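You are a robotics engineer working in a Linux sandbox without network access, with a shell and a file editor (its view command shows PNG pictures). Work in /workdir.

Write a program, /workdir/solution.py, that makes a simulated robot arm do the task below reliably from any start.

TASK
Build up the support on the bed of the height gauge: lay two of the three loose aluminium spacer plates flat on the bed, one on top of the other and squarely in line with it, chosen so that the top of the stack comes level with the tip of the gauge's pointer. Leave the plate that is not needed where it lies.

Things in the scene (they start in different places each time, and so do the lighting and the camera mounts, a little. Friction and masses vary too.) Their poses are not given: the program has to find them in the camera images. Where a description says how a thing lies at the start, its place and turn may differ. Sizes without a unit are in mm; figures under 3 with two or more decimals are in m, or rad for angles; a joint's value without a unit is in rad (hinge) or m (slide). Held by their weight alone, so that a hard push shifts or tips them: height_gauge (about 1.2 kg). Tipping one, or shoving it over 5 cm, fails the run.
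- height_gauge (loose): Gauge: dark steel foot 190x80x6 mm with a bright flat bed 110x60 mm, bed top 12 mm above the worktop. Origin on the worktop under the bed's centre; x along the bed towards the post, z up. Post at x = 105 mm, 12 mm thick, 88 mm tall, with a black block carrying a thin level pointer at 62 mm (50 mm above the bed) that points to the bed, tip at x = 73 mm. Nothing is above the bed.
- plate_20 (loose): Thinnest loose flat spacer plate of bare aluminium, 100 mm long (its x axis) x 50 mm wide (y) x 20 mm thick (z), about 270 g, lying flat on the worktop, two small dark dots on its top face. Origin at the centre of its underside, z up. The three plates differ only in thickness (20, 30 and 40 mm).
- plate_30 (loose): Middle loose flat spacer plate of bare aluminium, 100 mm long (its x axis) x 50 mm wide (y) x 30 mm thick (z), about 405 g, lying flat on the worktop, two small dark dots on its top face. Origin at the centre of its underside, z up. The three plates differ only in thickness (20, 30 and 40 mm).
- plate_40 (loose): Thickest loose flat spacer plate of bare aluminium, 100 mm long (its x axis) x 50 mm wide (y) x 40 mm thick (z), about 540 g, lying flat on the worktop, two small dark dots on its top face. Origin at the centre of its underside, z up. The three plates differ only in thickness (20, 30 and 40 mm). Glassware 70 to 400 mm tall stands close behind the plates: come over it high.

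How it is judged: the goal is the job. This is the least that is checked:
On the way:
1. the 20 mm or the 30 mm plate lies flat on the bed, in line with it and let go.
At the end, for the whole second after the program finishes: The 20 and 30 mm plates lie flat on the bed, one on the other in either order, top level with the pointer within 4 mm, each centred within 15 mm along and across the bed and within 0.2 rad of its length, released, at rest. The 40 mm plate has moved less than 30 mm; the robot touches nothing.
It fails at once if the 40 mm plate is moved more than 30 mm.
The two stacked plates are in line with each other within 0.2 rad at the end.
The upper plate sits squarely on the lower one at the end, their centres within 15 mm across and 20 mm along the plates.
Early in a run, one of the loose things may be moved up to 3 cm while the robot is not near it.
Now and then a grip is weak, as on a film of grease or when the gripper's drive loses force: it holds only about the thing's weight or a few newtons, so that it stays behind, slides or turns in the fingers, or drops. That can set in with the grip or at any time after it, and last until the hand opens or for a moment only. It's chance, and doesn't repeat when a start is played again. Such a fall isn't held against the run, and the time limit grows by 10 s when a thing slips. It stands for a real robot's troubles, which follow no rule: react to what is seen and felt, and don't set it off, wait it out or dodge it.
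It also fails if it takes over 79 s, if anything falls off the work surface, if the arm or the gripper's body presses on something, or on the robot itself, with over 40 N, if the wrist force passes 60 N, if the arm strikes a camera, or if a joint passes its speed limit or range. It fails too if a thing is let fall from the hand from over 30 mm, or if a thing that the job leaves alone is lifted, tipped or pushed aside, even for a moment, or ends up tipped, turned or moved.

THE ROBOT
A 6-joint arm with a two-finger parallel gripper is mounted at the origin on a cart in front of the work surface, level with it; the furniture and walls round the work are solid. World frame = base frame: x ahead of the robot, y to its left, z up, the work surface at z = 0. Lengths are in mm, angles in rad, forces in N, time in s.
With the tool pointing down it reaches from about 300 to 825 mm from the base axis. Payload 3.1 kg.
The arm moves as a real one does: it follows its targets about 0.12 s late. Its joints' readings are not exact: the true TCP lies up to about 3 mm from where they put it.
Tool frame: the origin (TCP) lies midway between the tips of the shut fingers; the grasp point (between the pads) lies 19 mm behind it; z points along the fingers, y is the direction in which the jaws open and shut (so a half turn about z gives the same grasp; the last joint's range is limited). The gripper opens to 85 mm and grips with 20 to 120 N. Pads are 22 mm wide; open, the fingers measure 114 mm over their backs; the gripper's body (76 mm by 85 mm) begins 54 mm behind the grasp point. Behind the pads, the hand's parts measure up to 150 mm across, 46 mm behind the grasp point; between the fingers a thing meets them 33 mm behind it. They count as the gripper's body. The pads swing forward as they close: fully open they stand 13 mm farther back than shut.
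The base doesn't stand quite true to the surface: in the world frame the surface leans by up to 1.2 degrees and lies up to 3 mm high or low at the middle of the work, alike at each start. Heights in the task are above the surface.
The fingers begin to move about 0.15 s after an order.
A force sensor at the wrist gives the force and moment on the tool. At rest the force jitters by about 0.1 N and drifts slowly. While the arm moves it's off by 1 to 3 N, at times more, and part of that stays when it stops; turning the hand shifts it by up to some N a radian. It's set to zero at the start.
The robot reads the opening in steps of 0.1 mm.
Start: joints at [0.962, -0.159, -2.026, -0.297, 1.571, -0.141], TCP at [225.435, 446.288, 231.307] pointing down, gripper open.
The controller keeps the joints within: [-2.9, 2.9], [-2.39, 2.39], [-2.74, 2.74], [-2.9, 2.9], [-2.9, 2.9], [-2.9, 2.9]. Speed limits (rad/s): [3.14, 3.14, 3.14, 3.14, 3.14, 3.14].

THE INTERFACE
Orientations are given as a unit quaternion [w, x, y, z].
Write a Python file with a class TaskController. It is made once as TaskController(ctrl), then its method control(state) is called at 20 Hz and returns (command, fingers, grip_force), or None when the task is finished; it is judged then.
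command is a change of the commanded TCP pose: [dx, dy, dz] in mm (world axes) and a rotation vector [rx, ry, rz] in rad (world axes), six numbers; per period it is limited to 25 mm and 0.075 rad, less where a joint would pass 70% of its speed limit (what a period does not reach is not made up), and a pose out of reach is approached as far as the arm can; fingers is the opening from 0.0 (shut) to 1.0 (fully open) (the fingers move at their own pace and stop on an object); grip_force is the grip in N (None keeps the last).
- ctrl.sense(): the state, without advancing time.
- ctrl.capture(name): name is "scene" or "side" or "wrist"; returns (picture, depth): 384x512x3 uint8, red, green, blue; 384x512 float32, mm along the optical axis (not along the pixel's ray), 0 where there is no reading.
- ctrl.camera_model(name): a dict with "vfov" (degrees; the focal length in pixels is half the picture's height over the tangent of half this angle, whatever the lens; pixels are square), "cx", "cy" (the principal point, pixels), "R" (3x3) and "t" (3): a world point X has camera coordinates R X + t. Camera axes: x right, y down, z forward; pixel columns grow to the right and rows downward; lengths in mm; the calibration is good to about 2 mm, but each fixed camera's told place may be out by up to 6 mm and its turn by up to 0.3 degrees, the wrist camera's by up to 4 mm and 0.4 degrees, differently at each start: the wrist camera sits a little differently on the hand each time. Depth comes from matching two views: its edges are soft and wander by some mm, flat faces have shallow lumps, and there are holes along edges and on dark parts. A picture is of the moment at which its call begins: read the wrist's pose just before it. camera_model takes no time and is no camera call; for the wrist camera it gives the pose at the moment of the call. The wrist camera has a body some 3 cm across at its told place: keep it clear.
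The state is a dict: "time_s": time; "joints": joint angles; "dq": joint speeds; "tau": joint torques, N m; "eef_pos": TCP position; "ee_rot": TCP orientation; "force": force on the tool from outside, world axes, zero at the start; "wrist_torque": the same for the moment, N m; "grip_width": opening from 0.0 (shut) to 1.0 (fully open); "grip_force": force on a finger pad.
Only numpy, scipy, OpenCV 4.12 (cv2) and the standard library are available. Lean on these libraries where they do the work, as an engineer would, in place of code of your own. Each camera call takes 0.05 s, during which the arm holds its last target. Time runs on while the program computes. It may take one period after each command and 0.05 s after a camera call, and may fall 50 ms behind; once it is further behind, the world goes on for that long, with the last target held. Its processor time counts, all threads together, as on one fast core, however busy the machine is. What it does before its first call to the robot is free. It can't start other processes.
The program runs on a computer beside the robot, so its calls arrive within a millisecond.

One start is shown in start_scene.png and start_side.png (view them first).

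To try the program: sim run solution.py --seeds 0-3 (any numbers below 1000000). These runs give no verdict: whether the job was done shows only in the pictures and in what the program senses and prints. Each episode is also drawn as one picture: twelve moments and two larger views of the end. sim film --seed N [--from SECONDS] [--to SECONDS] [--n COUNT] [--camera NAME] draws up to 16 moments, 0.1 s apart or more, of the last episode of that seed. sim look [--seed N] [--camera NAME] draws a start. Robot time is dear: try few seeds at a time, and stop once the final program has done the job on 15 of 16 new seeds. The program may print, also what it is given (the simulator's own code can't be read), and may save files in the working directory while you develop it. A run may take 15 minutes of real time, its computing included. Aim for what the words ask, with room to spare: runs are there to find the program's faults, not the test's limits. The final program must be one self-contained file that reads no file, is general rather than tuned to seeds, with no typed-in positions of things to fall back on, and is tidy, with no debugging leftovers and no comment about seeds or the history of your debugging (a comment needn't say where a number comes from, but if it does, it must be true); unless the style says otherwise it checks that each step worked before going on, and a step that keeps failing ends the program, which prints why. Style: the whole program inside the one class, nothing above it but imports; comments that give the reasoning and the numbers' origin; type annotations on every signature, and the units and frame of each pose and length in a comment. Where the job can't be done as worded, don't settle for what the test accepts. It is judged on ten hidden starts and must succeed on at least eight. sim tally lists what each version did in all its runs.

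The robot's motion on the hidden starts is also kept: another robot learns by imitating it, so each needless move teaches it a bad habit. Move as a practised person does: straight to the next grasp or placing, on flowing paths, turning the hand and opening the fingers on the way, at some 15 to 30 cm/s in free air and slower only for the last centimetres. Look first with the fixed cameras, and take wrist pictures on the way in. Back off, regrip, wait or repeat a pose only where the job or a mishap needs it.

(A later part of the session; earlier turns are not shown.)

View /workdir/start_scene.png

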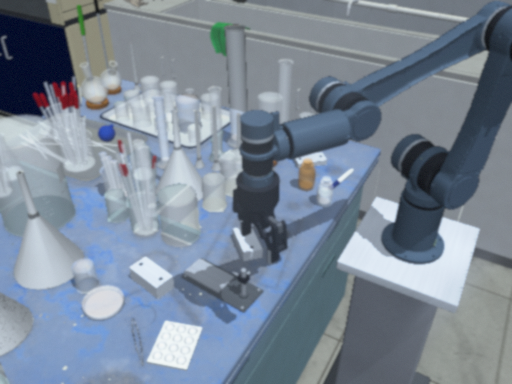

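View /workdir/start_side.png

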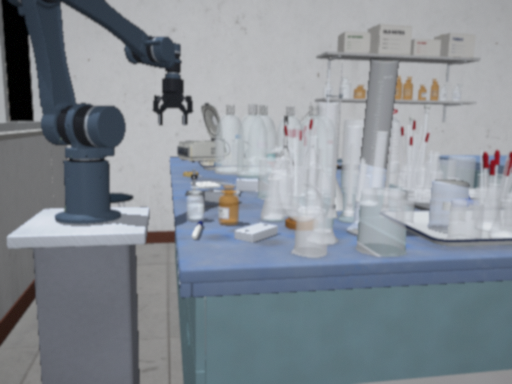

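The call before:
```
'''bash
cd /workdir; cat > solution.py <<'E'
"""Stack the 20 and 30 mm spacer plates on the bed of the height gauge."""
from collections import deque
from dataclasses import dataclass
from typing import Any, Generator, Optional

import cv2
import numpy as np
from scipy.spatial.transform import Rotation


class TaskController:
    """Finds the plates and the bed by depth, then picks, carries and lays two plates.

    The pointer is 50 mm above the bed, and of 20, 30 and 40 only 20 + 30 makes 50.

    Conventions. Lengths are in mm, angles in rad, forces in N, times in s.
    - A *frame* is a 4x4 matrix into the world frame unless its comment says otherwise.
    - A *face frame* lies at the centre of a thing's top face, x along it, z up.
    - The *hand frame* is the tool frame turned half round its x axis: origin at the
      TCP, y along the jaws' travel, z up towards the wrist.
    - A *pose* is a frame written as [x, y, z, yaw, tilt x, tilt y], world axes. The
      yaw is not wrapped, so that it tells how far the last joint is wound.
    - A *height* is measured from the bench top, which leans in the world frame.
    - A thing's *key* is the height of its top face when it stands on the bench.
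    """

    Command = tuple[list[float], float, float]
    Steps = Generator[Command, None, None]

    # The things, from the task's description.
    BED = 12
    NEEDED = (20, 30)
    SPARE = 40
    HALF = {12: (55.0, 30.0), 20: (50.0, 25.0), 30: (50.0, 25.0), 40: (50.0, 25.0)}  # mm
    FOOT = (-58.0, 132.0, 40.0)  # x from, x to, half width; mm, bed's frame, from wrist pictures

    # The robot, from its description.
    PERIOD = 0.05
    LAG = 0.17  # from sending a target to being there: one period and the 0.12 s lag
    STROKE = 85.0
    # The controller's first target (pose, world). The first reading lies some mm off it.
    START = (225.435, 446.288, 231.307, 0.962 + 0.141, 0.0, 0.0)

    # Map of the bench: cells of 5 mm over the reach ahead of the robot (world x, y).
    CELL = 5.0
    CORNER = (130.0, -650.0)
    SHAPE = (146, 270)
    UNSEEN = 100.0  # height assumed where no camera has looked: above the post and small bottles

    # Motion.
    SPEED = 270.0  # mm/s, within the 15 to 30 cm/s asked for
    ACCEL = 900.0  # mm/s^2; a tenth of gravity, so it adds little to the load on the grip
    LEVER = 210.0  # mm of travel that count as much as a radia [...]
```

View /workdir/a.png

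```text
fix 12 c 0.65 h18.3 [390.   400.     2.88] | 20 c 0.59 h26.2 [550. 560.   0.] | 30 c 0.64 h27.1 [ 350.   -235.      1.83] | 40 c 0.45 h44.3 [560.   450.     2.62]
wri 12 E 1.00 h11.9 [405.01 399.84   2.91] | 20 c 0.59 h20.8 [550. 560.   0.] | 30 c 0.64 h29.6 [ 350.   -235.      1.83] | 40 c 0.45 h40.6 [560.   450.     2.62]
  t 0.9212505589999997 0.2775477470000003
fix 12 c 0.83 h8.7 [400.   320.     2.88] | 20 c 0.63 h8.4 [ 430.   -235.      2.36] | 30 c 0.76 h18.4 [ 430.   -235.      2.36]
wri 12 E 1.00 h11.2 [410.26 312.57   2.95] | 20 c 0.63 h8.0 [ 430.   -235.      2.36] | 30 c 0.76 h18.0 [ 430.   -235.      2.36]
  t 0.6728109390000001 0.03946401399999999
fix 20 c 0.60 h19.0 [385.   445.     1.83] | 30 c 0.75 h28.9 [300.   360.     2.62] | 40 c 0.53 h28.0 [ 405.   -240.      2.88]
wri 20 c 0.60 h11.3 [385.   445.     1.83] | 30 c 0.75 h21.2 [300.   360.     2.62] | 40 c 0.53 h28.3 [ 405.   -240.      2.88]
  t 0.7428951500000003 0.03496016199999996
fix 12 c 0.37 h17.0 [565.   555.    -2.36] | 20 c 0.80 h25.2 [460.   445.     1.05] | 30 c 0.76 h30.7 [ 395.   -300.      1.57]
wri 12 c 0.37 h11.8 [565.   555.    -2.36] | 20 E 1.00 h20.0 [464.24 444.92   1.11] | 30 c 0.76 h33.2 [ 395.   -300.      1.57]
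  t 0.7215448860000002 0.032016784999999715
   0.50 0.032 12 c 0.37 h11.7 [565.   555.    -2.36] | 20 E 1.00 h20.1 [464.52 445.67   1.1 ] | 30 c 0.76 h33.2 [ 395.   -300.      1.57]
   1.05 0.022 12 c 0.37 h11.3 [565.   555.    -2.36] | 20 E 1.00 h20.0 [464.17 443.39   1.08] | 30 c 0.76 h33.3 [ 395.   -300.      1.57]
   1.60 0.018 12 c 0.37 h11.2 [565.   555.    -2.36] | 20 E 1.00 h19.8 [462.89 442.28   1.1 ] | 30 c 0.76 h33.4 [ 395.   -300.      1.57]
   5.45 0.071 12 c 0.37 h11.2 [565.   555.    -2.36] | 20 E 1.00 h20.2 [443.33 442.84   1.11] | 30 c 0.76 h33.5 [ 395.   -300.      1.57] | 40 E 1.00 h40.1 [405.97  84.55   0.23]
   5.80 0.023 12 c 0.37 h11.1 [565.   555.    -2.36] | 20 E 1.00 h20.0 [443.3  442.92   1.11] | 30 c 0.76 h33.4 [ 395.   -300.      1.57] | 40 E 1.00 h40.1 [407.25  84.9    0.24]
   6.15 0.021 12 c 0.37 h11.1 [565.   555.    -2.36] | 20 E 1.00 h20.1 [443.14 442.29   1.11] | 30 c 0.76 h33.1 [ 395.   -300.      1.57] | 40 E 1.00 h40.1 [406.52  84.05   0.24]
   6.50 0.022 12 c 0.37 h10.9 [565.   555.    -2.36] | 20 E 1.00 h20.1 [443.13 442.16   1.1 ] | 30 c 0.76 h32.6 [ 395.   -300.      1.57] | 40 E 1.00 h40.1 [405.51  84.1    0.24]
   6.85 0.021 12 c 0.37 h11.0 [565.   555.    -2.36] | 20 E 1.00 h19.8 [442.6  442.05   1.08] | 30 c 0.76 h32.0 [ 395.   -300.      1.57] | 40 E 1.00 h40.1 [404.77  83.56   0.25]
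   7.20 0.017 12 c 0.37 h11.2 [565.   555.    -2.36] | 20 E 1.00 h20.0 [442.6  442.05   1.08] | 30 c 0.76 h31.5 [ 395.   -300.      1.57] | 40 E 1.00 h40.1 [404.09  82.78   0.24]
   7.55 0.022 12 c 0.37 h11.7 [565.   555.    -2.36] | 20 E 1.00 h20.3 [442.6  442.05   1.08] | 30 E 1.00 h30.1 [ 397.12 -288.11    1.42] | 40 E 1.00 h40.1 [403.05  81.27   0.24]
   7.90 0.022 12 c 0.37 h12.3 [565.   555.    -2.36] | 20 E 1.00 h20.7 [442.6  442.05   1.08] | 30 E 1.00 h30.1 [ 395.54 -288.1     1.41] | 40 E 1.00 h40.1 [401.91  81.41   0.25]
   8.25 0.017 12 c 0.37 h12.7 [565.   555.    -2.36] | 20 E 1.00 h21.0 [442.6  442.05   1.08] | 30 E 1.00 h30.1 [ 395.01 -288.56    1.42] | 40 E 1.00 h40.3 [401.91  81.41   0.25]
   8.60 0.016 12 c 0.37 h13.0 [565.   555.    -2.36] | 20 E 1.00 h21.3 [442.6  442.05   1.08] | 30 E 1.00 h30.1 [ 394.43 -288.84    1.41] | 40 E 1.00 h40.5 [401.91  81.41   0.25]
   8.95 0.016 12 c 0.37 h13.1 [565.   555.    -2.36] | 20 E 1.00 h21.3 [442.6  442.05   1.08] | 30 E 1.00 h30.1 [ 394.16 -288.75    1.42] | 40 E 1.00 h40.6 [401.91  81.41   0.25]
   9.50 0.016 12 c 0.37 h13.2 [565.   555.    -2.36] | 20 E 1.00 h21.4 [442.6  442.05   1.08] | 30 E 1.00 h30.1 [ 393.93 -289.52    1.43] | 40 E 1.00 h40.7 [401.91  81.41   0.25]
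fix 12 c 0.46 h21.0 [345.   575.    -2.36] | 20 c 0.61 h26.7 [440.   405.     0.52] | 30 c 0.70 h36.5 [380.   275.     1.31] | 40 c 0.35 h42.9 [ 390. -210.    0.]
wri 20 E 1.00 h20.1 [442.41 406.87   0.55] | 30 E 1.00 h30.1 [385.55 274.16   1.36] | 40 c 0.35 h48.3 [ 390. -210.    0.]
  t 0.5573829269999999 0.1987917700000006
fix 12 c 0.37 h18.7 [495.   455.     2.88] | 20 c 0.39 h22.8 [ 355.   -280.      1.83] | 30 c 0.78 h32.7 [ 360.   -275.      1.57] | 40 c 0.43 h46.8 [395. 290.   0.]
wri 12 E 1.00 h11.9 [434.76 178.1    2.94] | 20 c 0.39 h25.9 [ 355.   -280.      1.83] | 30 c 0.78 h35.8 [ 360.   -275.      1.57] | 40 E 1.00 h39.9 [401.   289.44   0.04]
  t 0.7544880160000007 0.36071034899999965
```

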